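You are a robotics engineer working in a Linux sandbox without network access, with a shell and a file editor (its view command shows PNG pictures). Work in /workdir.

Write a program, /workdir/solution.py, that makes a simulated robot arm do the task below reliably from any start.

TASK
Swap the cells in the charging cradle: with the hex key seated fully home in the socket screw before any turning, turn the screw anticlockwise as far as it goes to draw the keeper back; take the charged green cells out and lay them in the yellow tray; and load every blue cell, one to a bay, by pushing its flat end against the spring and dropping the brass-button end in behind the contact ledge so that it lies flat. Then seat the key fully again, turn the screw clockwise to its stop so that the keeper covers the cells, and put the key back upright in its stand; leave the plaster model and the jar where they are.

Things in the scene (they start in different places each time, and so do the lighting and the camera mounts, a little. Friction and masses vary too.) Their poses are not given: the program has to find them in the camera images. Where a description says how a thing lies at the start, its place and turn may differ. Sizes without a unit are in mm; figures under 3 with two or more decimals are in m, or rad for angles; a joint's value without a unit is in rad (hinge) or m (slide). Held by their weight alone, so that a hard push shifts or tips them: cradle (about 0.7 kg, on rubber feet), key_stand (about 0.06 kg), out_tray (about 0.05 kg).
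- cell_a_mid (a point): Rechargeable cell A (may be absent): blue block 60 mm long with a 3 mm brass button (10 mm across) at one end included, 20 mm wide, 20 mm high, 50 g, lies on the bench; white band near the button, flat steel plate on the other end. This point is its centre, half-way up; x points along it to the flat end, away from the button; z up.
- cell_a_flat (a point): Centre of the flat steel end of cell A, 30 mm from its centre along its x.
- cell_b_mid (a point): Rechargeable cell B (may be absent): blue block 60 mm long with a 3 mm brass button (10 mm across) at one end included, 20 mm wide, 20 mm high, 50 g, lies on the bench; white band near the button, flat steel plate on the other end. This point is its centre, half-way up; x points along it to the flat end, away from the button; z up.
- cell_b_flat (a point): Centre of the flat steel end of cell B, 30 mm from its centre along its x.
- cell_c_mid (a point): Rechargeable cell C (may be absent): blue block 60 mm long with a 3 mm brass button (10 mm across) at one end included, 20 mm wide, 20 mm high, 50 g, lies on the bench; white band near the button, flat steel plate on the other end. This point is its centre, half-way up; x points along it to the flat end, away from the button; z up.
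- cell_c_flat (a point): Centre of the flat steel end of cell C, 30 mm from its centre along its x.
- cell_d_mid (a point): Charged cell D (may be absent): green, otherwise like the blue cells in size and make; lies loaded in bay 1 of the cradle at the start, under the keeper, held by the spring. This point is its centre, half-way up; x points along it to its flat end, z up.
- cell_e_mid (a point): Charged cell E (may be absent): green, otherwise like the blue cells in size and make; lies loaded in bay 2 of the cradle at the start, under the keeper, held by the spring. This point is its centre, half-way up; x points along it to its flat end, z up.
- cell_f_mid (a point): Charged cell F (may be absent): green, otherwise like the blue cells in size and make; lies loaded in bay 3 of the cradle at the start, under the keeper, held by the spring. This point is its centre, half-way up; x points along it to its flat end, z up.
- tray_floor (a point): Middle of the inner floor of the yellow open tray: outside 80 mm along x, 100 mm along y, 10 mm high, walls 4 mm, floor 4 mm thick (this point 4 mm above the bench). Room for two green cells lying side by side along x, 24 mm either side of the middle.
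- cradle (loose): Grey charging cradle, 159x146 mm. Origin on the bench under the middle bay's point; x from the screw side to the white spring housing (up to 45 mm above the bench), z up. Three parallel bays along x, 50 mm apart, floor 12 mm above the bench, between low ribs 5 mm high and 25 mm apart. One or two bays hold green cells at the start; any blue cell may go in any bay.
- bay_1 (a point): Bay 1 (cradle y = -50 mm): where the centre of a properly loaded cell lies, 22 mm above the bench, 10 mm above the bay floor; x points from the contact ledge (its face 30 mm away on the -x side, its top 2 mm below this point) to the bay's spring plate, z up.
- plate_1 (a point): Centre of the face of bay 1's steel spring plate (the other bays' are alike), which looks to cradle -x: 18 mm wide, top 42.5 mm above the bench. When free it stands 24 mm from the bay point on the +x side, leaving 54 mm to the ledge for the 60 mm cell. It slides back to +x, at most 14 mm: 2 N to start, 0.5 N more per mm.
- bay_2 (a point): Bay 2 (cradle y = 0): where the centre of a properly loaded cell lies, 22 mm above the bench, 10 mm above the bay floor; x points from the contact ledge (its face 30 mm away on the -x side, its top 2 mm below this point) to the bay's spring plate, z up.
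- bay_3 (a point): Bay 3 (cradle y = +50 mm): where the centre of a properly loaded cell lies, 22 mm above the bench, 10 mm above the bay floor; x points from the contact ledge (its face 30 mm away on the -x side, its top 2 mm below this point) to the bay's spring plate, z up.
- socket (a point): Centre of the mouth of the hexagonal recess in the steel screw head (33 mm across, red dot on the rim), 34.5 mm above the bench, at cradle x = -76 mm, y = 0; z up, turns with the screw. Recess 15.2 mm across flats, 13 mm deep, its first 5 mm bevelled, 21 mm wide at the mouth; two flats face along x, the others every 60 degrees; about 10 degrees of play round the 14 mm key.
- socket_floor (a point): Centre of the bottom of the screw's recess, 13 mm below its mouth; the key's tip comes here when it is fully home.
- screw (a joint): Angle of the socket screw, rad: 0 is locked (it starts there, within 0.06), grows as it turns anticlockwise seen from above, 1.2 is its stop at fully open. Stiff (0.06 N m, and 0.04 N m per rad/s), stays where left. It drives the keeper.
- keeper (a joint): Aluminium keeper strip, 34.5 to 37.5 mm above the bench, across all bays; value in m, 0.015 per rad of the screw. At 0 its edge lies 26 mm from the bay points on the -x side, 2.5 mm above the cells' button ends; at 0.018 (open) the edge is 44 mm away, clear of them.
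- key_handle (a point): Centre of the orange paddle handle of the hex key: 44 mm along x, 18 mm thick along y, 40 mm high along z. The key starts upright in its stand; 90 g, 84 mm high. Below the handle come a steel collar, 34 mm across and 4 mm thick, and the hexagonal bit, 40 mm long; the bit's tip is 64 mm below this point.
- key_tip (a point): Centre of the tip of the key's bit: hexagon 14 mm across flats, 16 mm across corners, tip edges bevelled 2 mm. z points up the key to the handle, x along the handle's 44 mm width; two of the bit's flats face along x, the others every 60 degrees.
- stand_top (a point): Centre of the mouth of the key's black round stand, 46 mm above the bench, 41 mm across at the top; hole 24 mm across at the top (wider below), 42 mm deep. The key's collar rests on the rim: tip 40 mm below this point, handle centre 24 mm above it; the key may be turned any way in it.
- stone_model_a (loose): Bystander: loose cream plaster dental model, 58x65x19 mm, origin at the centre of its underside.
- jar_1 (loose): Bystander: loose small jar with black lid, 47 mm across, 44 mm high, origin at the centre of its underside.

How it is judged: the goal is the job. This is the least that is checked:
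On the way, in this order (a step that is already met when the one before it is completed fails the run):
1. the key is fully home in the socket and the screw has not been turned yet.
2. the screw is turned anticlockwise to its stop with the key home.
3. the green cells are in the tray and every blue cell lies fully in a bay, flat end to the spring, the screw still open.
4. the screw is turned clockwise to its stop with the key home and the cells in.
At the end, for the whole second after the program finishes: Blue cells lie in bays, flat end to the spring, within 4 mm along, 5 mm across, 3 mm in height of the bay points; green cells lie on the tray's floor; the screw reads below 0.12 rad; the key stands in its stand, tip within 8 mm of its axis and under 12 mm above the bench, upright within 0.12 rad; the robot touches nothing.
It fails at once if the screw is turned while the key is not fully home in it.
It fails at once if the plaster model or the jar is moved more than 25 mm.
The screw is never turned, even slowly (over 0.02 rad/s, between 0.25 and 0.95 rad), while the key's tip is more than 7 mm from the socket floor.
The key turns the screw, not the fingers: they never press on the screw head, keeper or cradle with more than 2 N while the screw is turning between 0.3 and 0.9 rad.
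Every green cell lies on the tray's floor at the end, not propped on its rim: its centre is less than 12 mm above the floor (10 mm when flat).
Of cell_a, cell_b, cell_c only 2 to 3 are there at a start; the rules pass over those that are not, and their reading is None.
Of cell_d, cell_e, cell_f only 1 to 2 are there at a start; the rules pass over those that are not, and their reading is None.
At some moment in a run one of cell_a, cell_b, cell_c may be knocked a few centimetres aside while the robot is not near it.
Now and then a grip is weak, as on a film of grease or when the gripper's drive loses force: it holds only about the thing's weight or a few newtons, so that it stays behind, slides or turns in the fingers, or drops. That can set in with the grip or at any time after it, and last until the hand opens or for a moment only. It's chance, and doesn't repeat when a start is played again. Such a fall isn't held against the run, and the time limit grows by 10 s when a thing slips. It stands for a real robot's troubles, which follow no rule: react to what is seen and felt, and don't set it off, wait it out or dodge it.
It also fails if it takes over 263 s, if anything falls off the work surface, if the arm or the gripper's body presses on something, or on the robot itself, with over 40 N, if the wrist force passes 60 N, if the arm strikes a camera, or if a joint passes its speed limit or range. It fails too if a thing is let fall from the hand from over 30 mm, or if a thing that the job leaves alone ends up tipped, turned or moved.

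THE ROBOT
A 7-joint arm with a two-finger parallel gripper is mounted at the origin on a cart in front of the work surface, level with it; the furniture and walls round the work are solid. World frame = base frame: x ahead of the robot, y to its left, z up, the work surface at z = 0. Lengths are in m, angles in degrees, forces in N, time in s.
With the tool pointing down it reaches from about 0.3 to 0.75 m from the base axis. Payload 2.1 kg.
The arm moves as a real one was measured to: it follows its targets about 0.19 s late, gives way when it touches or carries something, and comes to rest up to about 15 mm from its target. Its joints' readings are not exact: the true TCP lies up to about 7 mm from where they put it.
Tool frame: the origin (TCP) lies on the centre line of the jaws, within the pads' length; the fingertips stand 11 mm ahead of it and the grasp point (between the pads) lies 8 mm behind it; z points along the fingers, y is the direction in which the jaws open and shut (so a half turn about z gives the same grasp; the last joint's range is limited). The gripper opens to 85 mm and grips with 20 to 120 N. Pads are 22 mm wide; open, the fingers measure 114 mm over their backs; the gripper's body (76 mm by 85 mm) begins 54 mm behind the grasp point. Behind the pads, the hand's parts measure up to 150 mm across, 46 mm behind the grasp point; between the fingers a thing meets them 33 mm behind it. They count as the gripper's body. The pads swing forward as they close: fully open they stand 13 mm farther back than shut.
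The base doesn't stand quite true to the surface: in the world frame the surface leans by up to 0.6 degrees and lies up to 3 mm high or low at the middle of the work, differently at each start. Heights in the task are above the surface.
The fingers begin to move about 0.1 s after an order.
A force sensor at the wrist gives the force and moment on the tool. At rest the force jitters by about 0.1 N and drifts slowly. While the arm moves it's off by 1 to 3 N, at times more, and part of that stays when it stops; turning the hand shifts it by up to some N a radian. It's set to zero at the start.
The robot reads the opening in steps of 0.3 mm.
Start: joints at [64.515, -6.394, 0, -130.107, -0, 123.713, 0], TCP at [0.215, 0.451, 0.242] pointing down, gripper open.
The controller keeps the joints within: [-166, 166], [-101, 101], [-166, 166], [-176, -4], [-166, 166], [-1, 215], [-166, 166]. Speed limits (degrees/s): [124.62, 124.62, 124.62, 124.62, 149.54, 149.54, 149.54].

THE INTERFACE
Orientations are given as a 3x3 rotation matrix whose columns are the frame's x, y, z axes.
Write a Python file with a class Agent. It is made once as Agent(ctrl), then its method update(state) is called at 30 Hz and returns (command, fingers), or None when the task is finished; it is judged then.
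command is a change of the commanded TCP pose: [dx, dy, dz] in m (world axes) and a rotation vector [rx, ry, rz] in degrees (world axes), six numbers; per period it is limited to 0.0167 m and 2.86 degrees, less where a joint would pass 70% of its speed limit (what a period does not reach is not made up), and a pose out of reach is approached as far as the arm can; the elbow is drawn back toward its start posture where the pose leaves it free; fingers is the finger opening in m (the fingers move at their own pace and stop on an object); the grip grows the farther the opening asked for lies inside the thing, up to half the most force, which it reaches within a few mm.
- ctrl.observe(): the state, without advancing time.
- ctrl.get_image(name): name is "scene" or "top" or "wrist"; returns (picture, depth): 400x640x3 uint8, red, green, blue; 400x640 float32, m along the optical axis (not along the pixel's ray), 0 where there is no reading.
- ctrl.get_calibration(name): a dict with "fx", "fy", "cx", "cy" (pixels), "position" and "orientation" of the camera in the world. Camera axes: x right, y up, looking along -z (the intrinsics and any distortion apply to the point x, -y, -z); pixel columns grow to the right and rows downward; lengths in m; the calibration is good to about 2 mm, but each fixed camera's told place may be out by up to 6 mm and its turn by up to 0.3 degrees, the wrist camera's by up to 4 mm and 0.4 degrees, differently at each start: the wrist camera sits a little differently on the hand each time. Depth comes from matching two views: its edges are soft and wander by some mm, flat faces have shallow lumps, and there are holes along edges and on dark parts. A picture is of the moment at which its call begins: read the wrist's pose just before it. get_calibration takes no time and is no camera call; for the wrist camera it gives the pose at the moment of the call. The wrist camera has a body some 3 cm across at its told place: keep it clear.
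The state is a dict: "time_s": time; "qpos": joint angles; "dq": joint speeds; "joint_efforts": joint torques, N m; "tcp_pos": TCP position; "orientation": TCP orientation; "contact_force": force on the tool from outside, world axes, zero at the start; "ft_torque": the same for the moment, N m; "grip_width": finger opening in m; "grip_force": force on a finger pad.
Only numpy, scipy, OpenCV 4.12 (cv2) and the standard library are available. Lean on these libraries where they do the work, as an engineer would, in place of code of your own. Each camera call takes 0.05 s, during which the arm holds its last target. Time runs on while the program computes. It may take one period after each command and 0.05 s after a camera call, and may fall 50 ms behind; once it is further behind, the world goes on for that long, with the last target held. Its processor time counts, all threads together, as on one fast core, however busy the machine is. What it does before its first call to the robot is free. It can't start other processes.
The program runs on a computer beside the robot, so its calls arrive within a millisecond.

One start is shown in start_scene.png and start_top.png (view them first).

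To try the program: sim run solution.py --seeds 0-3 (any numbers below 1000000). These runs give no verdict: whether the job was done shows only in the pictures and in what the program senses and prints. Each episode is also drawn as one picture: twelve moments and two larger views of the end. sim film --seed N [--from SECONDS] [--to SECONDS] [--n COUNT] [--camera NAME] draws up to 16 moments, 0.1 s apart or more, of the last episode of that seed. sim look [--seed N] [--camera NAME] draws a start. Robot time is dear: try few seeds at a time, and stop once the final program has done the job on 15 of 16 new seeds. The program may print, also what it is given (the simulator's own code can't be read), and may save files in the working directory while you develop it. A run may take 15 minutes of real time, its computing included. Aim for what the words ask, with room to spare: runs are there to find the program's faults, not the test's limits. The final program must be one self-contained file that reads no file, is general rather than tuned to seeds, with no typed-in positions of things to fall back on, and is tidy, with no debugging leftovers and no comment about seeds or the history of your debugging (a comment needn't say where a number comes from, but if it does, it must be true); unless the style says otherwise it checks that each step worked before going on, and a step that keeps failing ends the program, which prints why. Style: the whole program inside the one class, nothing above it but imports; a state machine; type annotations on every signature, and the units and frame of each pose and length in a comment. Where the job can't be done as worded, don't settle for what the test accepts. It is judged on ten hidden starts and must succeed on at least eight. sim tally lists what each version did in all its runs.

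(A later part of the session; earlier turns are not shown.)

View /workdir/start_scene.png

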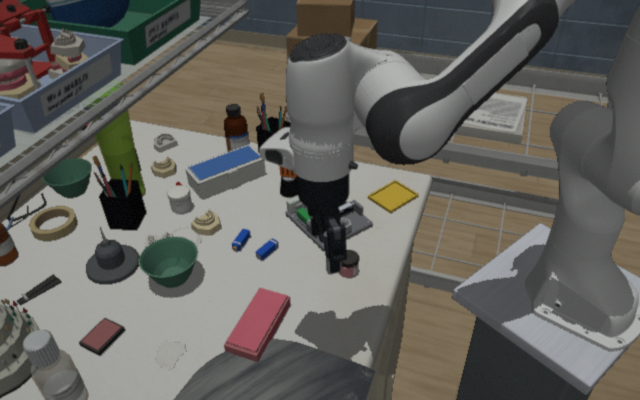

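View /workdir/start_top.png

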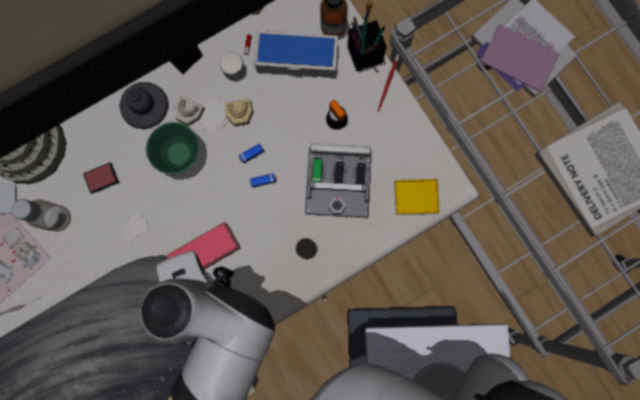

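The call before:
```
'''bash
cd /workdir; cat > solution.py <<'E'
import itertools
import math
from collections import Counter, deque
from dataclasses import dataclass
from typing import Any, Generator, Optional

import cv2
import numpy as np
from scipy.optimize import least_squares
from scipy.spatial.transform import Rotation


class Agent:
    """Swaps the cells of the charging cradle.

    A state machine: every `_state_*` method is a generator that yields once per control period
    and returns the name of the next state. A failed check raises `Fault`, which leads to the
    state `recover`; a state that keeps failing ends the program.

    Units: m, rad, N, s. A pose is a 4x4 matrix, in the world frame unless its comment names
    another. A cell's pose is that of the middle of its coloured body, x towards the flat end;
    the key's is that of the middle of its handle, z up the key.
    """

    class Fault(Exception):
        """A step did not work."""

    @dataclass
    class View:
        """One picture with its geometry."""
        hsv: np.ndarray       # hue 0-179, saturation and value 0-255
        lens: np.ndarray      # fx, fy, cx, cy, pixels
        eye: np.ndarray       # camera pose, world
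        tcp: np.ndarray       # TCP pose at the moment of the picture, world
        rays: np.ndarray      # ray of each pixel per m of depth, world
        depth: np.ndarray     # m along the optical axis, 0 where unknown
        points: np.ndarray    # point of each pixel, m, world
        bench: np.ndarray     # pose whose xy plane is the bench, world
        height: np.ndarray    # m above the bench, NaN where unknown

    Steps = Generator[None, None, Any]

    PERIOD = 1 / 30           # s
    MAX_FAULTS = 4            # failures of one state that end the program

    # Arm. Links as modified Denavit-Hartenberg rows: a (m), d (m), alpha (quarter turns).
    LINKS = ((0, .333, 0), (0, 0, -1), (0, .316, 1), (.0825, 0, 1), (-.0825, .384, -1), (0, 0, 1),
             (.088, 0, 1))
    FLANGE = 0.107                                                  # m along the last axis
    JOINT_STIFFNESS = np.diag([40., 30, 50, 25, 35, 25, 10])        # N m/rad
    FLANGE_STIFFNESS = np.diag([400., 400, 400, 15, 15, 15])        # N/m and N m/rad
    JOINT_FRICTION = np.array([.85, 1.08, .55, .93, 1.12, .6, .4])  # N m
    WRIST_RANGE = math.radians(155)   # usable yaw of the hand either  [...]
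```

        """Draw the held key straight up until its tip clears the stand and the cradle."""
        self._anchor()
        tip = self._into(self.bench, self._tip(self.tcp @ self.held))[2]
        if tip < 0.055:
            yield from self._move(self._shifted(self.goal, self.bench[:3, 2] * (0.060 - tip)), 0.06)
            yield from self._settle(0.003)
        self._check_hold()

    def _require_key_home(self) -> None:
        self._check_hold()
        tip = self._into(self.cradle, self._tip(self.tcp @ self.held))
        self._say(f"tip {(tip - (self.SOCKET_X, 0, self.SOCKET_FLOOR)) * 1000} mm")
        self._require(abs(tip[2] - self.SOCKET_FLOOR) < 0.0025, "the key is not fully home")

    def _plan_grasp(self, view: View, cell: np.ndarray) -> tuple[np.ndarray, float]:
        """Return the TCP pose and the opening (m) that grip a cell with most room round the hand."""
        kernel = np.ones((3, 3), np.uint8)
        solid = cv2.morphologyEx(view.depth, cv2.MORPH_GRADIENT, kernel) < 0.005
        points = view.points[solid & (view.height > 0.004) & (view.height < 0.095)][::2]
        local = self._into(cell, points)
        points = points[(np.linalg.norm(local[:, :2], axis=1) < 0.13)
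                        & (np.abs(local) > self.CELL + (0.005, 0.0035, 0.004)).any(axis=1)]
        options = []
        for shift, tilt, lift, opening in itertools.product(
                (0, -0.007, 0.007, -0.013, 0.013), (0, -0.25, 0.25), (0, 0.004), (0.036, 0.028)):
            # The lowest corner of the pads stays 8 mm above the cell's underside.
            tip = -0.002 + lift + 0.011 * abs(math.sin(tilt))
            grasp = (cell @ self._pose((shift, 0, tip), pitch=tilt)
                     @ self._pose((0, 0, self.FINGERTIP)) @ self.DOWN)
            x, y, z = np.abs(self._into(grasp, points) - (0, 0, 0.012)).T
            ahead = self._into(grasp, points)[:, 2] > 0.012
            reach_x = np.interp(z, (0.035, 0.045, 0.065, 0.07), (0.014, 0.024, 0.024, 0.047))
            reach_y = np.interp(z, (0, 0.01, 0.035, 0.065),
                                (opening / 2 + 0.010, opening / 2 + 0.017, opening / 2 + 0.019, 0.078))
            hits = np.count_nonzero(~ahead & (x < reach_x) & (y < reach_y))
            bother = 600 * abs(shift) + 50 * abs(tilt) + 2500 * lift + 1200 * (0.036 - opening)
            options.append((hits + bother, grasp, opening))
        return min(options, key=lambda option: option[0])[1:]

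    def _strays(self, view: View) -> list[tuple[str, np.ndarray]]:
        """Return colour and place (m, world) of the cells that are neither loaded nor laid."""
        strays = []
        known = self.mirages + [cell[:3, 3] for cell in self.laid]
        for colour in ("green", "blue"):
            for spot in self._spots(view, colour):
                if not self._over_cradle(spot) and all(self._gap(spot, k) > 0.022 for k in known):
                    strays.append((colour, spot))
        return strays

    def _over_cradle(self, point: np.ndarray) -> bool:
        x, y, _ = self._into(self.cradle, point)
        return -0.1 < x < 0.065 and abs(y) < 0.076

    def _bay_of(self, cell: np.ndarray) -> Optional[float]:
        """Return the y (m, cradle frame) of the bay in which a cell lies properly, if any."""
        local = np.linalg.inv(self.cradle) @ cell
        x, y, z = local[:3, 3]
        bay = min(self.BAYS, key=lambda bay_y: abs(bay_y - y))
        seated = abs(x - self.SEAT_X) < 0.003 and abs(y - bay) < 0.0045 and abs(z - self.SEAT_Z) < 0.0015
        return bay if seated and local[0, 0] > 0.99 and abs(local[2, 0]) < 0.045 else None

    # ------------------------------------------------------------------ motion

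    def _travel(self, goal: np.ndarray, opening: float = OPEN, tolerance: float = 0.003) -> Steps:
        """Go to the TCP pose `goal` over the things on the bench; an empty hand takes `opening`."""
        start, end = self.goal[:3, 3], goal[:3, 3]
        turn = np.linalg.norm(self._twist(goal, self.goal)[3:])
        if self._gap(start, end) > 0.03 or turn > 0.3:
            nearest = min(self._gap(point, self.stand) for point in np.linspace(start, end, 20))
            height = 0.118 if self.carried == "orange" or nearest < 0.12 else 0.075
            yield from self._rise(height)
            if not self.carried:
                self.fingers = opening
            missing = max(0.0, height - self._into(self.bench, end)[2])
            yield from self._move(self._shifted(goal, (0, 0, missing)))
        if not self.carried:
            self.fingers = opening
        yield from self._move(goal, 0.15)
        yield from self._settle(tolerance)

    def _rise(self, height: float, speed: float = 0.2) -> Steps:
        """Go straight up until the TCP is at least `height` (m) above the bench."""
        missing = height - self._into(self.bench, self.goal[:3, 3])[2]
        if missing > 0.006:
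            yield from self._move(self._shifted(self.goal, (0, 0, missing)), speed)

    def _move(self, goal: np.ndarray, speed: float = 0.25, limit: float = BUMP) -> Steps:
        """Go straight to the TCP pose `goal` at up to `speed` (m/s); fail on `limit` (N)."""
        start, idle = self.goal, self.wrench[:3]
        shift = goal[:3, 3] - start[:3, 3]
        # The yaw goes the way round that keeps the last joint within its range.
        yaw = (self._wrist_turn(goal) - self._wrist_turn(start)
               + self._azimuth(goal[:3, 3]) - self._azimuth(start[:3, 3]))
        tilt = self._twist(self._pose(yaw=-yaw) @ goal, start)[3:]
        length, angle = np.linalg.norm(shift), abs(yaw) + np.linalg.norm(tilt)
        if length < 1e-4 and angle < 1e-3:
            return
        ramp = min(0.55, 0.15 + 1.3 * math.sqrt(length + 0.1 * angle))
        cruise = max(length / speed, angle / 1.2, 0.6 * ramp)
        pace = np.convolve(np.ones(math.ceil(cruise / self.PERIOD)),
                           np.hanning(math.ceil(ramp / self.PERIOD)))
        for share in np.cumsum(pace)[1:-1] / pace.sum():
            self.goal = self._pose(start[:3, 3] + share * shift, share * yaw)
            self.goal[:3, :3] = (self.goal[:3, :3] @ Rotation.from_rotvec(share * tilt).as_matrix()
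                                 @ start[:3, :3])
            yield
            self._require(np.linalg.norm(self.wrench[:3] - idle) < limit, "the hand met an obstacle")
            self._require(not self._dropped(), "the thing left the fingers")

    def _press(self, direction: np.ndarray, distance: float, force: float, speed: float = 0.02,
               give_after: float = math.inf) -> Steps:
        """Advance along `direction` (world) by up to `distance` (m); return whether `force` (N)
        was met. After `give_after` (m) the hand lets itself be guided sideways."""
        start, idle = self.goal, self.wrench[:3]
        for step in range(1, math.ceil((distance / speed + 0.3) / self.PERIOD)):
            advance = min(distance, step * speed * self.PERIOD)
            self.goal = self._shifted(start, direction * advance)
            self.soft[:2] = advance > give_after
            yield
            if (idle - self.wrench[:3]) @ direction > force:
                beyond = (self.goal[:3, 3] - self.tcp[:3, 3]) @ direction
                self._jump(self._shifted(self.goal, -beyond * direction))
                self.soft[2] = True
                return True
        return False

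    def _settle(self, tolerance: float) -> Steps:
        """Wait until the TCP rests within `tolerance` (m) of its goal, or comes no nearer."""
        calm = 0
        for _ in range(60):
            error = self._twist(self.goal, self.tcp)
            near = max(np.linalg.norm(error[:3] * ~self.soft), 0.08 * np.linalg.norm(error[3:]))
            still = np.abs(self.state["dq"]).max() < 2.5
            fingers = self.carried or abs(self.state["grip_width"] - self.fingers) < 0.002
            calm = calm + 1 if near < tolerance and still and fingers else 0
            if calm >= 2:
                return
            yield
        self._require(near < 0.006, "the arm does not reach its goal")

    def _set_fingers(self, opening: float) -> Steps:
        """Ask for `opening` (m) and wait until the fingers have stopped."""
        self.fingers = opening
        widths: deque = deque(maxlen=5)
        for step in range(45):
            yield
            widths.append(self.state["grip_width"])
            if step > 8 and max(widths) - min(widths) < 0.0005:
                return

    def _wait(self, seconds: float) -> Steps:
        for _ in range(round(seconds / self.PERIOD)):
            yield

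    def _dropped(self) -> bool:
        return bool(self.carried) and self.state["grip_width"] < 2 * self._half_size()[1] - 0.005

    def _anchor(self) -> None:
        """Stop pushing and hold the position where the hand now is."""
        self._jump(self._shifted(self.goal, self.tcp[:3, 3] - self.goal[:3, 3]))
        self.soft[:] = False
        self.push = np.zeros(3)

    def _jump(self, goal: np.ndarray) -> None:
        """Take the TCP pose `goal` as one that is already reached."""
        self.goal = self.expected = goal
        self.recent.extend([goal] * 3)
        self.last_error = np.zeros(6)

    def _sense(self, state: dict) -> None:
        self.state = state
        self.tcp = self._pose(state["tcp_pos"])         # pose, world
        self.tcp[:3, :3] = state["orientation"]
        self.forces.append(np.r_[state["contact_force"], state["ft_torque"]])
        self.wrench = np.mean(self.forces, axis=0)      # N and N m, world

    def _servo(self) -> np.ndarray:
        """Return the command that makes the soft, sticky arm follow `self.goal`.

        To the goal are added a PID term on the error from an ideal lagging arm, and the
        deflection that overcomes most of the joints' friction and exerts `self.push`.
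        """
        jacobian, stiffness = self._arm_model()
        inverse = np.linalg.pinv(jacobian)
        velocity = inverse @ self._twist(self.goal, self.recent[-1]) / self.PERIOD
        self.recent.append(self.goal)
        error = self._twist(self.expected, self.tcp)
        error[:3] *= ~self.soft
        self.expected = self._twisted(self.expected, 0.3 * self._twist(self.recent[0], self.expected))
        joints, change = inverse @ error, inverse @ (error - self.last_error)
        self.last_error = error

        self.integral += 2.5 * self.PERIOD * jacobian @ np.clip(joints, -0.006, 0.006)
        self.integral = np.clip(self.integral, -1, 1).clip(*np.outer((-1, 1), [0.02] * 3 + [0.08] * 3))
        torque = (0.7 * self.JOINT_FRICTION * np.tanh(joints / 0.002 + 35 * velocity)
                  + jacobian[:3].T @ self.push)
        offset = self.integral + jacobian @ (0.35 * np.clip(joints, -0.02, 0.02)
                                             + 1.5 * np.clip(change, -0.002, 0.002)
                                             + np.linalg.solve(stiffness, torque))
        step = self._twist(self._twisted(self.goal, offset), self.sent)
        step /= max(1.0, np.linalg.norm(step[:3]) / 0.0165, np.linalg.norm(step[3:]) / 0.049)
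        self.sent = self._twisted(self.sent, step)
        return np.r_[step[:3], np.degrees(step[3:])]

    def _arm_model(self) -> tuple[np.ndarray, np.ndarray]:
        """Return the TCP's Jacobian (world) and the arm's joint stiffness matrix (N m/rad)."""
        frame, frames = np.eye(4), []
        for (a, d, quarter), angle in zip(self.LINKS, np.radians(self.state["qpos"])):
            c, s = 1 - abs(quarter), quarter
            link = np.array([[1, 0, 0, a], [0, c, -s, 0], [0, s, c, 0], [0, 0, 0, 1]])
            frame = frame @ link @ self._pose((0, 0, d), angle)
            frames.append(frame)
        axes, origins = np.array(frames)[:, :3, 2], np.array(frames)[:, :3, 3]
        at_tcp, at_flange = (np.hstack([np.cross(axes, point - origins), axes]).T
                             for point in (self.tcp[:3, 3], origins[-1] + self.FLANGE * axes[-1]))
        return at_tcp, self.JOINT_STIFFNESS + at_flange.T @ self.FLANGE_STIFFNESS @ at_flange

    # ------------------------------------------------------------------ vision

    def _look(self, camera: str = "wrist") -> View:
        self._sense(self.ctrl.observe())
        calibration = self.ctrl.get_calibration(camera)
        picture, depth = self.ctrl.get_image(camera)
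        return self._make_view(camera, calibration, picture, depth)

    def _make_view(self, camera: str, calibration: dict, picture: np.ndarray,
                   depth: np.ndarray) -> View:
        fx, fy, cx, cy = lens = np.array([calibration[name] for name in ("fx", "fy", "cx", "cy")])
        eye = self._pose(calibration["position"])
        eye[:3, :3] = calibration["orientation"]
        if camera == "wrist":
            eye = self._shifted(eye, self.tcp[:3, :3] @ self.mount_error)
        rows, columns = np.indices(depth.shape, np.float32)
        rays = cv2.transform(cv2.merge([columns, rows, np.ones_like(rows)]),
                             eye[:3, :3] @ [[1 / fx, 0, -cx / fx], [0, -1 / fy, cy / fy], [0, 0, -1]])
        points = rays * depth[..., None] + eye[:3, 3].astype(np.float32)
        bench = self._fit_bench(points[::6, ::6][depth[::6, ::6] > 0])
        if camera == "wrist":
            self.bench = bench
        height = cv2.transform(points, np.linalg.inv(bench)[2:3])
        height[depth == 0] = np.nan
        hsv = cv2.cvtColor(cv2.GaussianBlur(picture, (3, 3), 0.6), cv2.COLOR_RGB2HSV)
        return self.View(hsv, lens, eye, self.tcp, rays, depth, points, bench, height)

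    def _fit_bench(self, points: np.ndarray) -> np.ndarray:
        """Return a pose whose xy plane is the lowest large plane near the known bench."""
        points = points[np.abs(self._into(self.bench, points)[:, 2]) < 0.025]
        if len(points) < 300:
            return self.bench
        rest = self._into(self.bench, points)[:, 2]
        rest = rest - np.percentile(rest, 25)
        design = np.c_[points[:, :2], np.ones(len(points))]
        for band in (0.004, 0.004, 0.003, 0.002, 0.002):
            inliers = np.abs(rest) < band
            plane = np.linalg.lstsq(design[inliers], points[inliers, 2], rcond=None)[0]
            rest = points[:, 2] - design @ plane
        return self._twisted(self._pose((0, 0, plane[2])), np.array([0, 0, 0, plane[1], -plane[0], 0]))

    def _calibrate_mount(self) -> None:
        """Find how far the wrist camera sits from its told place, from the open pads."""
        self.mount_error = np.zeros(3)
        readings = []
        for _ in range(3):
            view = self._look()
            points = self._into(view.tcp, view.points[(view.depth > 0) & (view.depth < 0.2)])
            eye = self._into(view.tcp, view.eye[:3, 3])
            for side in (1, -1):
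                pad = points[(points[:, 2] > -0.03) & (points[:, 2] < 0.02) & (points[:, 1] * side > 0)]
                flat = pad[:, 2] < -0.012
                inner = flat & (np.abs(pad[:, 0]) < 0.006) & (np.abs(pad[:, 1] * side - 0.0425) < 0.006)
                self._require(inner.sum() > 50, "the fingers are not in the wrist view")
                y = np.median(pad[inner, 1])
                across = (pad[:, 1] - y) * side
                x = np.median(pad[flat & (across > 0.002) & (across < 0.0055), 0])
                outline = eye + (pad - eye) * ((x - eye[0]) / (pad[:, 0] - eye[0]))[:, None]
                across = (outline[:, 1] - y) * side
                z = np.sort(outline[(across > 0.001) & (across < 0.0055), 2])[-5]
                readings.append((x, y, z))
        self.mount_error = (self.PAD_SIDE, 0, self.PAD_OUTLINE) - np.mean(readings, axis=0)

    def _coloured(self, view: View, colour: str) -> np.ndarray:
        """Return the mask of the pixels that have a thing's colour."""
        low, high = self.HUES[colour]
        chroma = cv2.multiply(view.hsv[..., 1], view.hsv[..., 2], scale=1 / 255)
        return (cv2.inRange(view.hsv, (low, 115, 0), (high, 255, 255)) > 0) & (chroma > 18)

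    def _blobs(self, view: View, colour: str) -> list[tuple[np.ndarray, np.ndarray]]:
        """Return mask and middle (m, world) of the patches in reach that match a thing in size."""
        least, most, highest = {"orange": (4e-4, 4e-3, 0.12), "yellow": (3e-3, 12e-3, 0.02)}.get(
            colour, (4e-4, 3e-3, 0.07))     # m2, m2, m
        mask = (self._coloured(view, colour) & ~(np.abs(view.height - 0.05) > 0.07)).astype(np.uint8)
        mask = cv2.morphologyEx(mask, cv2.MORPH_OPEN, np.ones((2, 2), np.uint8), anchor=(0, 0),
                                iterations=0)
        count, labels, stats, _ = cv2.connectedComponentsWithStats(mask)
        blobs = []
        for label in sorted(range(1, count), key=lambda k: -stats[k, cv2.CC_STAT_AREA]):
            if stats[label, cv2.CC_STAT_AREA] < 40:
                break
            blob = labels == label
            known = blob & (view.depth > 0)
            if known.sum() < 20:
                continue
            area = blob.sum() * (np.median(view.depth[known]) / view.lens[0]) ** 2
            middle = np.median(view.points[known], axis=0).astype(float)
            if (least < area < most and np.median(view.height[known]) < highest
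                    and 0.25 < math.hypot(*middle[:2]) < 0.79):
                blobs.append((blob, middle))
        return blobs

    def _spots(self, view: View, colour: str) -> list[np.ndarray]:
        """Return the rough places (m, world) of the things of a colour."""
        return [middle for _, middle in self._blobs(view, colour)
                if colour == "orange" or self._into(view.bench, middle)[2] < 0.038]

    def _at_height(self, view: View, mask: np.ndarray, height: float) -> np.ndarray:
        """Return where the masked pixels' rays are `height` (m) above the bench (m, world)."""
        rays = view.rays[mask]
        drop = height - self._into(view.bench, view.eye[:3, 3])[2]
        return view.eye[:3, 3] + rays * (drop / (rays @ view.bench[:3, 2]))[:, None]

    def _project(self, view: View, points: np.ndarray) -> np.ndarray:
        """Return column and row of points (m, world)."""
        local = self._into(view.eye, points)
        return local[:, :2] / -local[:, 2:] * view.lens[:2] * (1, -1) + view.lens[2:]

    def _find_cradle(self, view: View, near: np.ndarray) -> None:
        """Measure the cradle's pose and the screw's angle; it lies about `near` (m, world)."""
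        cradle = self._match_cradle(view, near)
        height = np.nan_to_num(view.height, nan=1.0)
        keeper = self._at_height(view, np.abs(height - self.KEEPER_TOP) < 0.0018, self.KEEPER_TOP)
        recess = self._at_height(view, (height > 0.018) & (height < 0.030), 0.030)
        for reach in (0.013, 0.012, 0.012):
            x, y, _ = self._into(cradle, keeper).T
            strip = (np.abs(x + 0.040) < 0.021) & (np.abs(y) > 0.02) & (np.abs(y) < 0.056)
            self._require(min((y[strip] > 0).sum(), (y[strip] < 0).sum()) > 60, "no keeper in view")
            slope, middle = np.polyfit(y[strip], x[strip], 1)
            local = self._into(cradle, recess)[:, :2]
            inside = np.linalg.norm(local - (self.SOCKET_X, 0), axis=1) < reach
            self._require(inside.sum() > 40, "no socket in view")
            cradle = (cradle @ self._pose((*local[inside].mean(axis=0), 0), -slope)
                      @ self._pose((-self.SOCKET_X, 0, 0)))
        hue, saturation, value = cv2.split(view.hsv)
        red = ((hue < 7) | (hue > 172)) & (saturation > 110) & (value > 35)
        dot = self._into(cradle, self._at_height(view, red, self.SOCKET_MOUTH))[:, :2] - (self.SOCKET_X, 0)
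        dot = dot[np.abs(np.linalg.norm(dot, axis=1) - 0.0135) < 0.004]
        by_keeper = (self.KEEPER_SHUT - middle) / self.KEEPER_PITCH
        self.screw = math.atan2(*dot.mean(axis=0)[::-1]) if len(dot) > 2 else by_keeper
        self.cradle = cradle
        self._say(f"cradle {cradle[:3, 3] * 1000} {math.degrees(self._yaw(cradle)):.2f} screw {self.screw:.3f} keeper {by_keeper:.3f} r {np.linalg.norm(dot.mean(axis=0))*1000:.1f}")

    def _match_cradle(self, view: View, near: np.ndarray) -> np.ndarray:
        """Return the cradle's pose to a few mm, by matching its relief against a height map."""
        cell, half, size = 0.003, 66, 41     # m per map cell; half sizes of map and template in cells
        frame = self._on_bench(near, 0.0, view.bench)
        local = self._into(frame, view.points[::2, ::2][view.height[::2, ::2] < 0.05])
        index = np.rint(local[:, :2] / cell).astype(int) + half
        inside = ((index >= 0) & (index <= 2 * half)).all(axis=1)
        relief = np.zeros((2 * half + 1, 2 * half + 1, 2), np.float32)
        relief[index[inside, 0], index[inside, 1]] = np.sign(local[inside, 2:] - (0.006, 0.028))
        u, v = (np.indices((2 * size + 1, 2 * size + 1)) - size) * cell
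        best = (-math.inf, 0.0, (0, 0))
        for yaw in np.radians(np.arange(0, 360, 4)):
            x, y = u * math.cos(yaw) + v * math.sin(yaw), v * math.cos(yaw) - u * math.sin(yaw)
            base = (x > -0.098) & (x < 0.061) & (np.abs(y) < 0.073)
            apron = (x > -0.112) & (x < 0.04) & (np.abs(y) < 0.088) & ~base
            tall = base & (x > 0.046) | (np.hypot(x - self.SOCKET_X, y) < 0.017)
            template = np.dstack([1.0 * base - 2.0 * apron, 3.0 * tall - 2.0 * (base & ~tall & (x < -0.06))])
            _, score, _, corner = cv2.minMaxLoc(
                cv2.matchTemplate(relief, template.astype(np.float32), cv2.TM_CCORR))
            best = max(best, (score, yaw, corner))
        score, yaw, (column, row) = best
        self._require(score > 1500, "no cradle in view")
        return frame @ self._pose(((row + size - half) * cell, (column + size - half) * cell, 0), yaw)

    def _find_tray(self, view: View) -> bool:
        """Measure the tray's pose; return whether all of it was seen."""
        blobs = self._blobs(view, "yellow")
        self._require(blobs, "no tray in view")
        local = self._into(view.bench, self._at_height(view, blobs[0][0], 0.009))
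        middle, sides, angle = cv2.minAreaRect(local[:, :2].astype(np.float32) * 1000)
        yaw = math.radians(angle + (90 if sides[0] > sides[1] else 0))
        self.tray = view.bench @ self._pose((middle[0] / 1000, middle[1] / 1000, 0), yaw)
        if abs(self._wrist_turn(self.tray)) > math.pi / 2:
            self.tray = self.tray @ self._pose(yaw=math.pi)
        return bool(np.abs(np.sort(sides) - (80, 100)).max() < 5)

    def _find_stand(self, view: View) -> None:
        """Measure the middle of the empty stand's mouth."""
        rim = self._at_height(view, np.abs(view.height - self.STAND_TOP) < 0.0025, self.STAND_TOP)
        middle = self.stand[:2]
        for reach in (0.045, 0.028, 0.024):
            ring = rim[np.linalg.norm(rim[:, :2] - middle, axis=1) < reach]
            self._require(len(ring) > 150, "no stand in view")
            middle = np.median(ring[:, :2], axis=0)
        moments = cv2.moments(cv2.convexHull(ring[:, :2].astype(np.float32) * 1000))
        self._require(900 < moments["m00"] < 1700, "the stand's rim is not clear in the view")
        self._say(f"stand moved {(np.array([moments['m10'], moments['m01']]) / moments['m00'] - self.key_spot[:2] * 1000)} area {moments['m00']:.0f}")
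        self.stand = np.array([moments["m10"] / moments["m00"] / 1000,
                               moments["m01"] / moments["m00"] / 1000, ring[:, 2].mean()])

    def _find_key(self, view: View) -> Optional[np.ndarray]:
        """Return the key's pose, or None."""
        for blob, _ in self._blobs(view, "orange"):
            top = blob & (view.height > np.nanpercentile(view.height[blob], 95) - 0.004)
            points = view.points[top].astype(float)
            axis = np.linalg.svd(points[:, :2] - points[:, :2].mean(axis=0), full_matrices=False)[2][0]
            guess = self._pose(points.mean(axis=0) - (0, 0, self.HANDLE[2]), math.atan2(axis[1], axis[0]))
            key, misfit = self._fit_box(view, blob, self.HANDLE, guess)
            if misfit < 0.0015:
                return self._levelled(view, key)
        return None

    def _find_cells(self, view: View, colour: str) -> list[np.ndarray]:
        """Return the poses of the cells of a colour that are in full view."""
        cells, coloured = [], self._coloured(view, colour)
        for blob, _ in self._blobs(view, colour):
            points = view.points[blob & (view.depth > 0)].astype(float)
            along = np.linalg.svd(points - points.mean(axis=0), full_matrices=False)[2][0]
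            guess = self._pose(points.mean(axis=0), math.atan2(along[1], along[0]), -math.asin(along[2]))
            guess = guess @ self._pose((0, 0, np.percentile(self._into(guess, points)[:, 2], 70) - 0.01))
            # The patch ends at the white band; the strip beyond the band shows the button's end.
            beyond = coloured & ~blob & (view.depth > 0)
            local = self._into(guess, view.points[beyond])
            strip = (np.abs(local) < (0.042, 0.014, 0.016)).all(axis=1) & (np.abs(local[:, 0]) > 0.02)
            ends = np.array([(local[strip, 0] < 0).sum(), (local[strip, 0] > 0).sum()])
            if ends.max() < 8 + 2 * ends.min():
                continue
            if ends[1] > ends[0]:
                guess = guess @ self._pose(yaw=math.pi)
            beyond[beyond] = strip & ((local[:, 0] > 0) == (ends[1] > ends[0]))
            cell, misfit = self._fit_box(view, blob | beyond, self.CELL,
                                         guess @ self._pose((-0.004, 0, 0)), bare_end=True)
            if misfit < 0.0015:
                cells.append(self._levelled(view, cell))
        return cells

    def _fit_box(self, view: View, mask: np.ndarray, half: np.ndarray, guess: np.ndarray,
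                 bare_end: bool = False) -> tuple[np.ndarray, float]:
        """Fit a box of half sizes `half` (m) to a patch's depth and outline; return its pose and
        the misfit (m). With `bare_end` the box's +x face does not have the patch's colour."""
        core = cv2.erode(mask.astype(np.uint8), np.ones((5, 5), np.uint8)) > 0
        points = view.points[core & (view.depth > 0)].astype(float)
        if len(points) < 30:
            return guess, math.inf
        points = points[::len(points) // 120 + 1]
        angles = np.linspace(0, 2 * math.pi, 90, endpoint=False)
        directions = np.array([np.cos(angles), np.sin(angles)])
        outline = (cv2.convexHull(cv2.findNonZero(mask.astype(np.uint8)))[:, 0] @ directions).max(axis=0)
        pixel = np.median(view.depth[core]) / view.lens[0]     # m
        bevel = 0.0015                                          # m, radius of the box's edges
        signs = np.array(list(itertools.product((-1, 1), repeat=3)))
        facing = signs * self._into(guess, view.eye[:3, 3]) > half
        if bare_end:
            facing[signs[:, 0] > 0, 0] = False
        corners = signs[facing.any(axis=1)] * (half - bevel)

        def residuals(twist: np.ndarray) -> np.ndarray:
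            pose = self._twisted(guess, twist)
            drawn = (self._project(view, self._out_of(pose, corners)) @ directions).max(axis=0)
            return np.r_[self._box_distance(self._into(pose, points), half),
                         (drawn - outline) * pixel + bevel]

        fit = least_squares(residuals, np.zeros(6), loss="soft_l1", f_scale=0.0005,
                            x_scale=[0.001] * 3 + [0.03] * 3, ftol=1e-3, max_nfev=25)
        return self._twisted(guess, fit.x), float(np.abs(fit.fun).mean())

    def _check_hold(self) -> View:
        """Measure the held thing's pose in the hand, note a slip, and return the view used."""
        view, half = self._look(), self._half_size()
        core = cv2.erode(self._coloured(view, self.carried).astype(np.uint8), np.ones((5, 5), np.uint8))
        points = self._into(view.tcp, view.points[(core > 0) & (view.depth > 0)])
        points = points[(np.abs(points[:, 1]) < half[1] - 0.002) & (np.abs(points[:, 0]) < 0.05)
                        & (np.abs(points[:, 2]) < 0.04)]
        if len(points) < 100 or self._dropped():
            self.carried = None
            raise self.Fault("the thing is not in the hand")
        points = points[::len(points) // 300 + 1]

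        def moved(change: np.ndarray) -> np.ndarray:
            return self.held @ self._pose((change[0], 0, change[1]), pitch=change[2])

        def residuals(change: np.ndarray) -> np.ndarray:
            local = self._into(moved(change), points)
            near_end = np.sort(local[:, 0])[3] + half[0]
            return np.r_[self._box_distance(local[:, ::2], half[::2]), [near_end] * 10]

        fits = [least_squares(residuals, (0, 0, pitch), loss="soft_l1", f_scale=0.0005,
                              x_scale=(0.001, 0.001, 0.03), ftol=1e-3, max_nfev=25)
                for pitch in (0, -0.4, 0.4)]
        change = min(fits, key=lambda fit: fit.cost).x
        self._say(f"hold {change * (1000, 1000, 57.3)} n {len(points)} grip {self.state['grip_force']:.0f}")
        if math.hypot(*change[:2]) > 0.003 or abs(change[2]) > 0.06:
            self._say("the held thing has moved in the fingers")
            self.slipped = True
        else:
            change[2] = 0.0
        self.held = moved(change)
        return view

    def _levelled(self, view: View, pose: np.ndarray) -> np.ndarray:
        """Return the pose exactly level with the bench if it is nearly so."""
        if pose[:3, 2] @ view.bench[:3, 2] < math.cos(0.05):
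            return pose
        level = view.bench @ self._pose(yaw=self._yaw(pose))
        level[:3, 3] = pose[:3, 3]
        return level

    # ------------------------------------------------------------------ geometry

    def _half_size(self) -> np.ndarray:
        """Return the half sizes (m) of the gripped part of the held thing."""
        return self.HANDLE if self.carried == "orange" else self.CELL

    def _holding(self, pose: np.ndarray) -> np.ndarray:
        """Return the TCP pose that puts the held thing at `pose`."""
        return pose @ np.linalg.inv(self.held)

    def _upright(self, height: float, ahead: float = 0.0) -> np.ndarray:
        """Return the pose of an upright key with its tip at x `ahead` and z `height` (m), in
        whatever frame these are given."""
        return self._pose((ahead, 0, height + self.KEY_LENGTH))

    def _tip(self, key: np.ndarray) -> np.ndarray:
        """Return the tip (m) of the key at pose `key`, in the same frame."""
        return self._out_of(key, (0, 0, -self.KEY_LENGTH))

    def _on_bench(self, point: np.ndarray, yaw: float, bench: Optional[np.ndarray] = None) -> np.ndarray:
        """Return the pose on the bench under `point` (m, world), turned by `yaw` (rad)."""
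        bench = self.bench if bench is None else bench
        return bench @ self._pose((*self._into(bench, point)[:2], 0), yaw)

    def _wrist_turn(self, pose: np.ndarray) -> float:
        """Return a pose's yaw from the arm's azimuth there (rad): the last joint's share."""
        return self._wrap(self._yaw(pose) - self._azimuth(pose[:3, 3]))

    def _swung(self, pose: np.ndarray, pivot: np.ndarray, turn: np.ndarray) -> np.ndarray:
        """Return `pose` turned about `pivot` (m, world) by the rotation vector `turn` (rad, world)."""
        return self._twisted(self._pose(pivot), np.r_[0, 0, 0, turn]) @ self._shifted(pose, -pivot)

    @staticmethod
    def _pose(position: Any = (0, 0, 0), yaw: float = 0.0, pitch: float = 0.0) -> np.ndarray:
        """Return the pose at `position` (m), turned about z and then its own y (rad)."""
        cy, sy, cp, sp = math.cos(yaw), math.sin(yaw), math.cos(pitch), math.sin(pitch)
        return np.array([[cy * cp, -sy, cy * sp, position[0]], [sy * cp, cy, sy * sp, position[1]],
                         [-sp, 0, cp, position[2]], [0, 0, 0, 1]], float)

    @staticmethod
    def _shifted(pose: np.ndarray, shift: Any) -> np.ndarray:
        """Return `pose` moved by `shift` (m, world)."""
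        moved = pose.copy()
        moved[:3, 3] += shift
        return moved

    @staticmethod
    def _twisted(pose: np.ndarray, twist: np.ndarray) -> np.ndarray:
        """Return `pose` moved by a shift (m) and a rotation vector (rad), world axes."""
        moved = pose.copy()
        moved[:3, 3] += twist[:3]
        moved[:3, :3] = cv2.Rodrigues(np.asarray(twist[3:], float))[0] @ pose[:3, :3]
        return moved

    @staticmethod
    def _twist(end: np.ndarray, start: np.ndarray) -> np.ndarray:
        """Return shift (m) and rotation vector (rad) from one pose to another, world axes."""
        return np.r_[end[:3, 3] - start[:3, 3],
                     Rotation.from_matrix(end[:3, :3] @ start[:3, :3].T).as_rotvec()]

    @staticmethod
    def _into(pose: np.ndarray, points: Any) -> np.ndarray:
        """Return points (m, parent frame) in the frame of `pose`."""
        return (points - pose[:3, 3]) @ pose[:3, :3]

    @staticmethod
    def _out_of(pose: np.ndarray, points: Any) -> np.ndarray:
        """Return points (m, frame of `pose`) in its parent frame."""
        return points @ pose[:3, :3].T + pose[:3, 3]

    @staticmethod
    def _box_distance(points: np.ndarray, half: np.ndarray) -> np.ndarray:
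        """Return the signed distances (m) of points (m, box frame) from a box's surface."""
        excess = np.abs(points) - half
        return np.linalg.norm(np.maximum(excess, 0), axis=1) + np.minimum(excess.max(axis=1), 0)

    @staticmethod
    def _gap(first: np.ndarray, second: np.ndarray) -> float:
        """Return the horizontal distance (m) between two points (m, world)."""
        return math.hypot(first[0] - second[0], first[1] - second[1])

    @staticmethod
    def _yaw(pose: np.ndarray) -> float:
        return math.atan2(pose[1, 0], pose[0, 0])

    @staticmethod
    def _azimuth(point: np.ndarray) -> float:
        return math.atan2(point[1], point[0])

    @staticmethod
    def _wrap(angle: float) -> float:
        return math.remainder(angle, 2 * math.pi)
E
cat > dev/off.py <<'E'
import sys,time; sys.path.insert(0,'/workdir')
from util import *
from solution import Agent
class Ctl:
    def __init__(s,st,views): s.st=st; s.v=views
    def observe(s): return s.st
    def get_calibration(s,n): return s.v[n][0]
    def get_image(s,n): return s.v[n][1:]
def pp(T): return '%s yaw %.1f tilt %.1f'%(np.round(T[:3,3]*1e3,1),np.degrees(Agent._yaw(T)),np.degrees(np.arccos(min(1,T[2,2]))))
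if __name__=='__main__':
  for s in range(20):
    d=pickle.load(open(f'/workdir/data/p0_{s}.pkl','rb')); a=Agent(Ctl(d['st'],d)); a._calibrate_mount(); v=a._look('top')
    print(s,a.mount_error*1e3,{c:[tuple((x*1e3).astype(int).tolist()) for x in a._spots(v,c)] for c in a.HUES})
  d=pickle.load(open(f'/workdir/data/p0_0.pkl','rb')); a=Agent(Ctl(d['st'],d)); a._calibrate_mount(); me=a.mount_error
  log,pics=pickle.load(open('/workdir/data/p1.pkl','rb'))
  for nm,st,cal,im,dep in pics:
    a.ctrl=Ctl(st,{'wrist':(cal,im,dep)}); print('==',nm)
    if nm[0]!='w': a._calibrate_mount(); print('mount',a.mount_error*1e3)
    a.mount_error=me; t=time.process_time(); v=a._look(); t1=time.process_time()
    try: a._find_cradle(v,np.array([.5,.2,0]))
    except a.Fault as e: print(e)
    t2=time.process_time()
    for c in('blue','green'):
        for T in a._find_cells(v,c): print(c,pp(T),'h',a._into(v.bench,T[:3,3])[2]*1e3, a._into(a.cradle,T[:3,3])*1e3 if c=='green' else '')
    t3=time.process_time()
    k=a._find_key(v)
    if k is not None: print('key',pp(k),a._into(v.bench,k[:3,3])[2]*1e3)
    try: print('tray',a._find_tray(v),pp(a.tray))
    except a.Fault as e: pass
    print('t %.3f %.3f %.3f'%(t1-t,t2-t1,t3-t2))
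E
cd dev; python3 off.py
```

```text
0 [-1.4383  2.0244  1.508 ] {'blue': [(524, 442, 23), (382, 383, 26), (455, 437, 24)], 'green': [(503, 191, 34)], 'orange': [(671, 255, 80)], 'yellow': [(462, 18, 8)]}
1 [-1.0241 -2.0769  0.0761] {'blue': [(603, 359, 2), (452, 477, 8)], 'green': [(515, 268, 19)], 'orange': [(663, 254, 63)], 'yellow': [(432, 50, -6)]}
2 [-2.5476  1.0534 -1.6566] {'blue': [(459, 360, 21), (570, 357, 22), (505, 443, 23)], 'green': [(501, 181, 36)], 'orange': [(622, 186, 75)], 'yellow': [(449, 10, 7)]}
3 [0.9489 0.6408 1.2859] {'blue': [(436, 408, 15), (368, 334, 15)], 'green': [(563, 195, 34), (559, 294, 28)], 'orange': [(667, 149, 73)], 'yellow': [(557, 52, 6)]}
4 [ 1.0381  0.6316 -3.9258] {'blue': [(488, 407, 3), (527, 352, 8), (396, 350, 2)], 'green': [(498, 246, 17)], 'orange': [(613, 262, 64)], 'yellow': [(433, 44, -7)]}
5 [ 2.953   1.4729 -2.3098] {'blue': [(565, 333, 9), (403, 379, 8), (483, 335, 9)], 'green': [(486, 182, 18)], 'orange': [(618, 183, 65)], 'yellow': [(440, 23, -4)]}
6 [0.5476 1.8721 1.4557] {'blue': [(637, 300, 19), (346, 361, 20), (527, 307, 19)], 'green': [(481, 187, 32), (484, 237, 34)], 'orange': [(672, 234, 84)], 'yellow': [(436, 17, 8)]}
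7 [ 0.5541 -0.5774  0.6101] {'blue': [(498, 449, 15), (423, 375, 18)], 'green': [(525, 186, 32), (531, 236, 32), (570, 541, 34)], 'orange': [(644, 167, 80)], 'yellow': [(454, 34, 3)]}
8 [-0.4556 -0.8055  0.1589] {'blue': [(595, 344, 18), (435, 361, 16)], 'green': [(517, 213, 34)], 'orange': [(627, 205, 83)], 'yellow': [(443, 0, 9)]}
9 [ 0.3631  2.1744 -0.1805] {'blue': [(393, 379, 17), (501, 316, 17), (592, 379, 15)], 'green': [(504, 229, 32)], 'orange': [(660, 179, 79)], 'yellow': [(440, 17, 6)]}
10 [-1.9806 -1.6961 -2.4248] {'blue': [(384, 362, 19), (474, 354, 13), (519, 461, 15)], 'green': [(486, 158, 26)], 'orange': [(556, 85, 69)], 'yellow': [(438, 20, 0)]}
11 [-2.6037  1.7242 -1.2962] {'blue': [(373, 413, 9), (584, 380, 9), (528, 456, 10)], 'green': [(534, 563, 21), (540, 273, 22)], 'orange': [(665, 214, 68)], 'yellow': [(433, 29, 0)]}
12 [2.0639 0.2305 2.351 ] {'blue': [(585, 314, 22), (525, 399, 19), (370, 378, 22)], 'green': [(528, 109, 38)], 'orange': [(648, 266, 79)], 'yellow': [(453, 11, 11)]}
13 [0.7737 2.3402 1.8343] {'blue': [(560, 368, 17), (506, 464, 15), (341, 361, 19)], 'green': [(529, 170, 31), (535, 219, 27)], 'orange': [(685, 168, 75)], 'yellow': [(441, 4, 1)]}
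14 [-1.2303  1.6502  0.5788] {'blue': [(508, 497, 19), (544, 348, 22), (378, 374, 19)], 'green': [(506, 261, 35)], 'orange': [(611, 74, 81)], 'yellow': [(449, 5, 10)]}
15 [ 1.2209 -2.8818  1.756 ] {'blue': [(405, 405, 6), (557, 343, 5), (512, 465, 6)], 'green': [(506, 108, 15)], 'orange': [(637, 161, 66)], 'yellow': [(465, -14, -13)]}
16 [-1.1143 -0.1778  2.0415] {'blue': [(512, 334, 16), (587, 341, 19), (452, 454, 18)], 'green': [(527, 132, 32)], 'orange': [(657, 161, 79)], 'yellow': [(428, 27, 8)]}
17 [ 2.8175 -0.273   0.6045] {'blue': [(497, 468, 20), (560, 413, 15)], 'green': [(529, 183, 29)], 'orange': [(636, 124, 77)], 'yellow': [(454, 20, 6)]}
18 [-2.2543  1.2998  0.5705] {'blue': [(323, 384, 6), (529, 396, 12)], 'green': [(483, 173, 25)], 'orange': [(674, 208, 74)], 'yellow': [(482, 60, -2)]}
19 [-0.8546 -1.4827 -0.9512] {'blue': [(544, 390, 15), (465, 451, 17)], 'green': [(494, 196, 26), (501, 245, 28)], 'orange': [(631, 245, 71)], 'yellow': [(465, 59, 1)]}
== hi
mount [-1.4605  2.0218  0.1992]
   2.8 s  cradle [502.3862 190.5607   5.0697] -11.50 screw 0.012 keeper 0.035 r 14.4
blue [395.6 384.5  13.2] yaw -162.4 tilt 20.9 h 10.300920030079427 
blue [538.1 438.8  15.3] yaw 172.4 tilt 8.0 h 10.25181588108073 
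blue [464.4 431.   14. ] yaw 95.8 tilt 7.9 h 10.10728625057045 
tray True [467.   16.4   4.9] yaw -6.4 tilt 0.9
t 0.011 0.256 0.110
== mid
mount [-1.4838  1.9594 -0.2723]
   4.5 s  cradle [500.5811 191.4373   5.0689] -11.85 screw 0.026 keeper 0.019 r 14.8
blue [394.3 385.9  13.1] yaw -160.7 tilt 6.1 h 9.924143122724487 
tray True [465.5  18.1   4.7] yaw -6.2 tilt 0.9
t 0.011 0.258 0.078
== lo
mount [-1.4424  1.9713  0.2261]
   5.9 s  cradle [499.9411 191.6992   4.9618] -11.69 screw 0.058 keeper 0.036 r 14.9
tray True [464.7  18.9   4.5] yaw -6.2 tilt 0.9
t 0.046 0.515 0.026
== w0.05
   6.7 s  cradle [500.0607 193.2859   4.9539] -10.58 screw 0.033 keeper 0.086 r 15.0
tray True [464.7  18.9   4.5] yaw -6.2 tilt 0.9
t 0.010 0.264 0.031
== w0.035
   7.4 s  cradle [499.8512 192.3843   4.9551] -11.25 screw 0.048 keeper 0.068 r 15.0
tray True [464.7  18.9   4.5] yaw -6.3 tilt 0.9
t 0.010 0.281 0.028
== w0.02
   8.2 s  cradle [499.7537 191.544    4.9023] -11.73 screw 0.067 keeper 0.041 r 15.1
tray True [464.7  18.7   4.5] yaw -6.2 tilt 0.9
t 0.011 0.277 0.015
== w0
   8.9 s  cradle [499.7248 191.82     4.9538] -11.74 screw 0.047 keeper 0.017 r 15.0
tray True [464.6  18.8   4.5] yaw -6.2 tilt 0.9
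t 0.011 0.229 0.007
== y60
mount [-1.5679  2.0814  0.0106]
  20.9 s  cradle [501.0045 192.3113   5.1634] -11.61 screw 0.042 keeper 0.014 r 14.0
green [502.8 192.4  28. ] yaw -11.0 tilt 9.1 h 22.768359859264798 [ 2.1205  0.6582 22.7684]
tray False [468.6  41.    3.9] yaw 83.3 tilt 1.1
t 0.010 0.252 0.034
== y-60
mount [-1.4881  2.0514 -0.2782]
  23.8 s  cradle [499.3467 191.049    4.808 ] -12.12 screw 0.002 keeper 0.038 r 15.0
t 0.009 0.271 0.029
== y150
mount [-1.5453  1.9461 -0.379 ]
  28.6 s  cradle [500.0269 193.6273   4.9295] -11.73 screw -0.008 keeper 0.008 r 13.7
blue [532.6 442.2  17.8] yaw 166.7 tilt 1.0 h 9.669495849976743 
blue [461.1 433.8  17.2] yaw 105.0 tilt 5.4 h 10.149694619361155 
green [498.9 193.7  27.7] yaw -12.6 tilt 5.0 h 22.78760359953296 [-0.9038  0.1129 22.7876]
tray True [465.3  20.    2.5] yaw -6.4 tilt 1.0
t 0.008 0.276 0.056
== key
mount [-1.3632  2.0092  0.3546]
no keeper in view
blue [536.9 440.1  13. ] yaw 169.9 tilt 3.8 h 10.150211717925533 
key [679.2 253.5  75.7] yaw -0.1 tilt 4.4 69.37447571030756
t 0.007 0.184 0.031
== cells
mount [-1.4769  1.965   0.1697]
no keeper in view
blue [392.2 386.7  15.2] yaw -163.7 tilt 1.0 h 10.062951674160564 
blue [461.4 432.8  16.7] yaw 102.4 tilt 9.5 h 10.317872927685409 
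blue [534.5 442.7  17.4] yaw 171.8 tilt 4.2 h 9.742179066818922 
t 0.011 0.244 0.081
== cells2
mount [-1.4808  2.0101 -0.2556]
no keeper in view
blue [391.  387.2  15.2] yaw -164.2 tilt 5.1 h 9.9690761162621 
blue [459.9 433.2  16.6] yaw 101.5 tilt 6.1 h 10.115031636217198 
t 0.047 0.517 0.063
== tray
mount [-1.4631  2.0227  0.1885]
  39.2 s  cradle [501.6983 189.7311   2.9544] -12.04 screw 0.009 keeper 0.020 r 14.7
tray True [466.7  14.5   3.3] yaw -6.3 tilt 0.9
t 0.009 0.248 0.029
```

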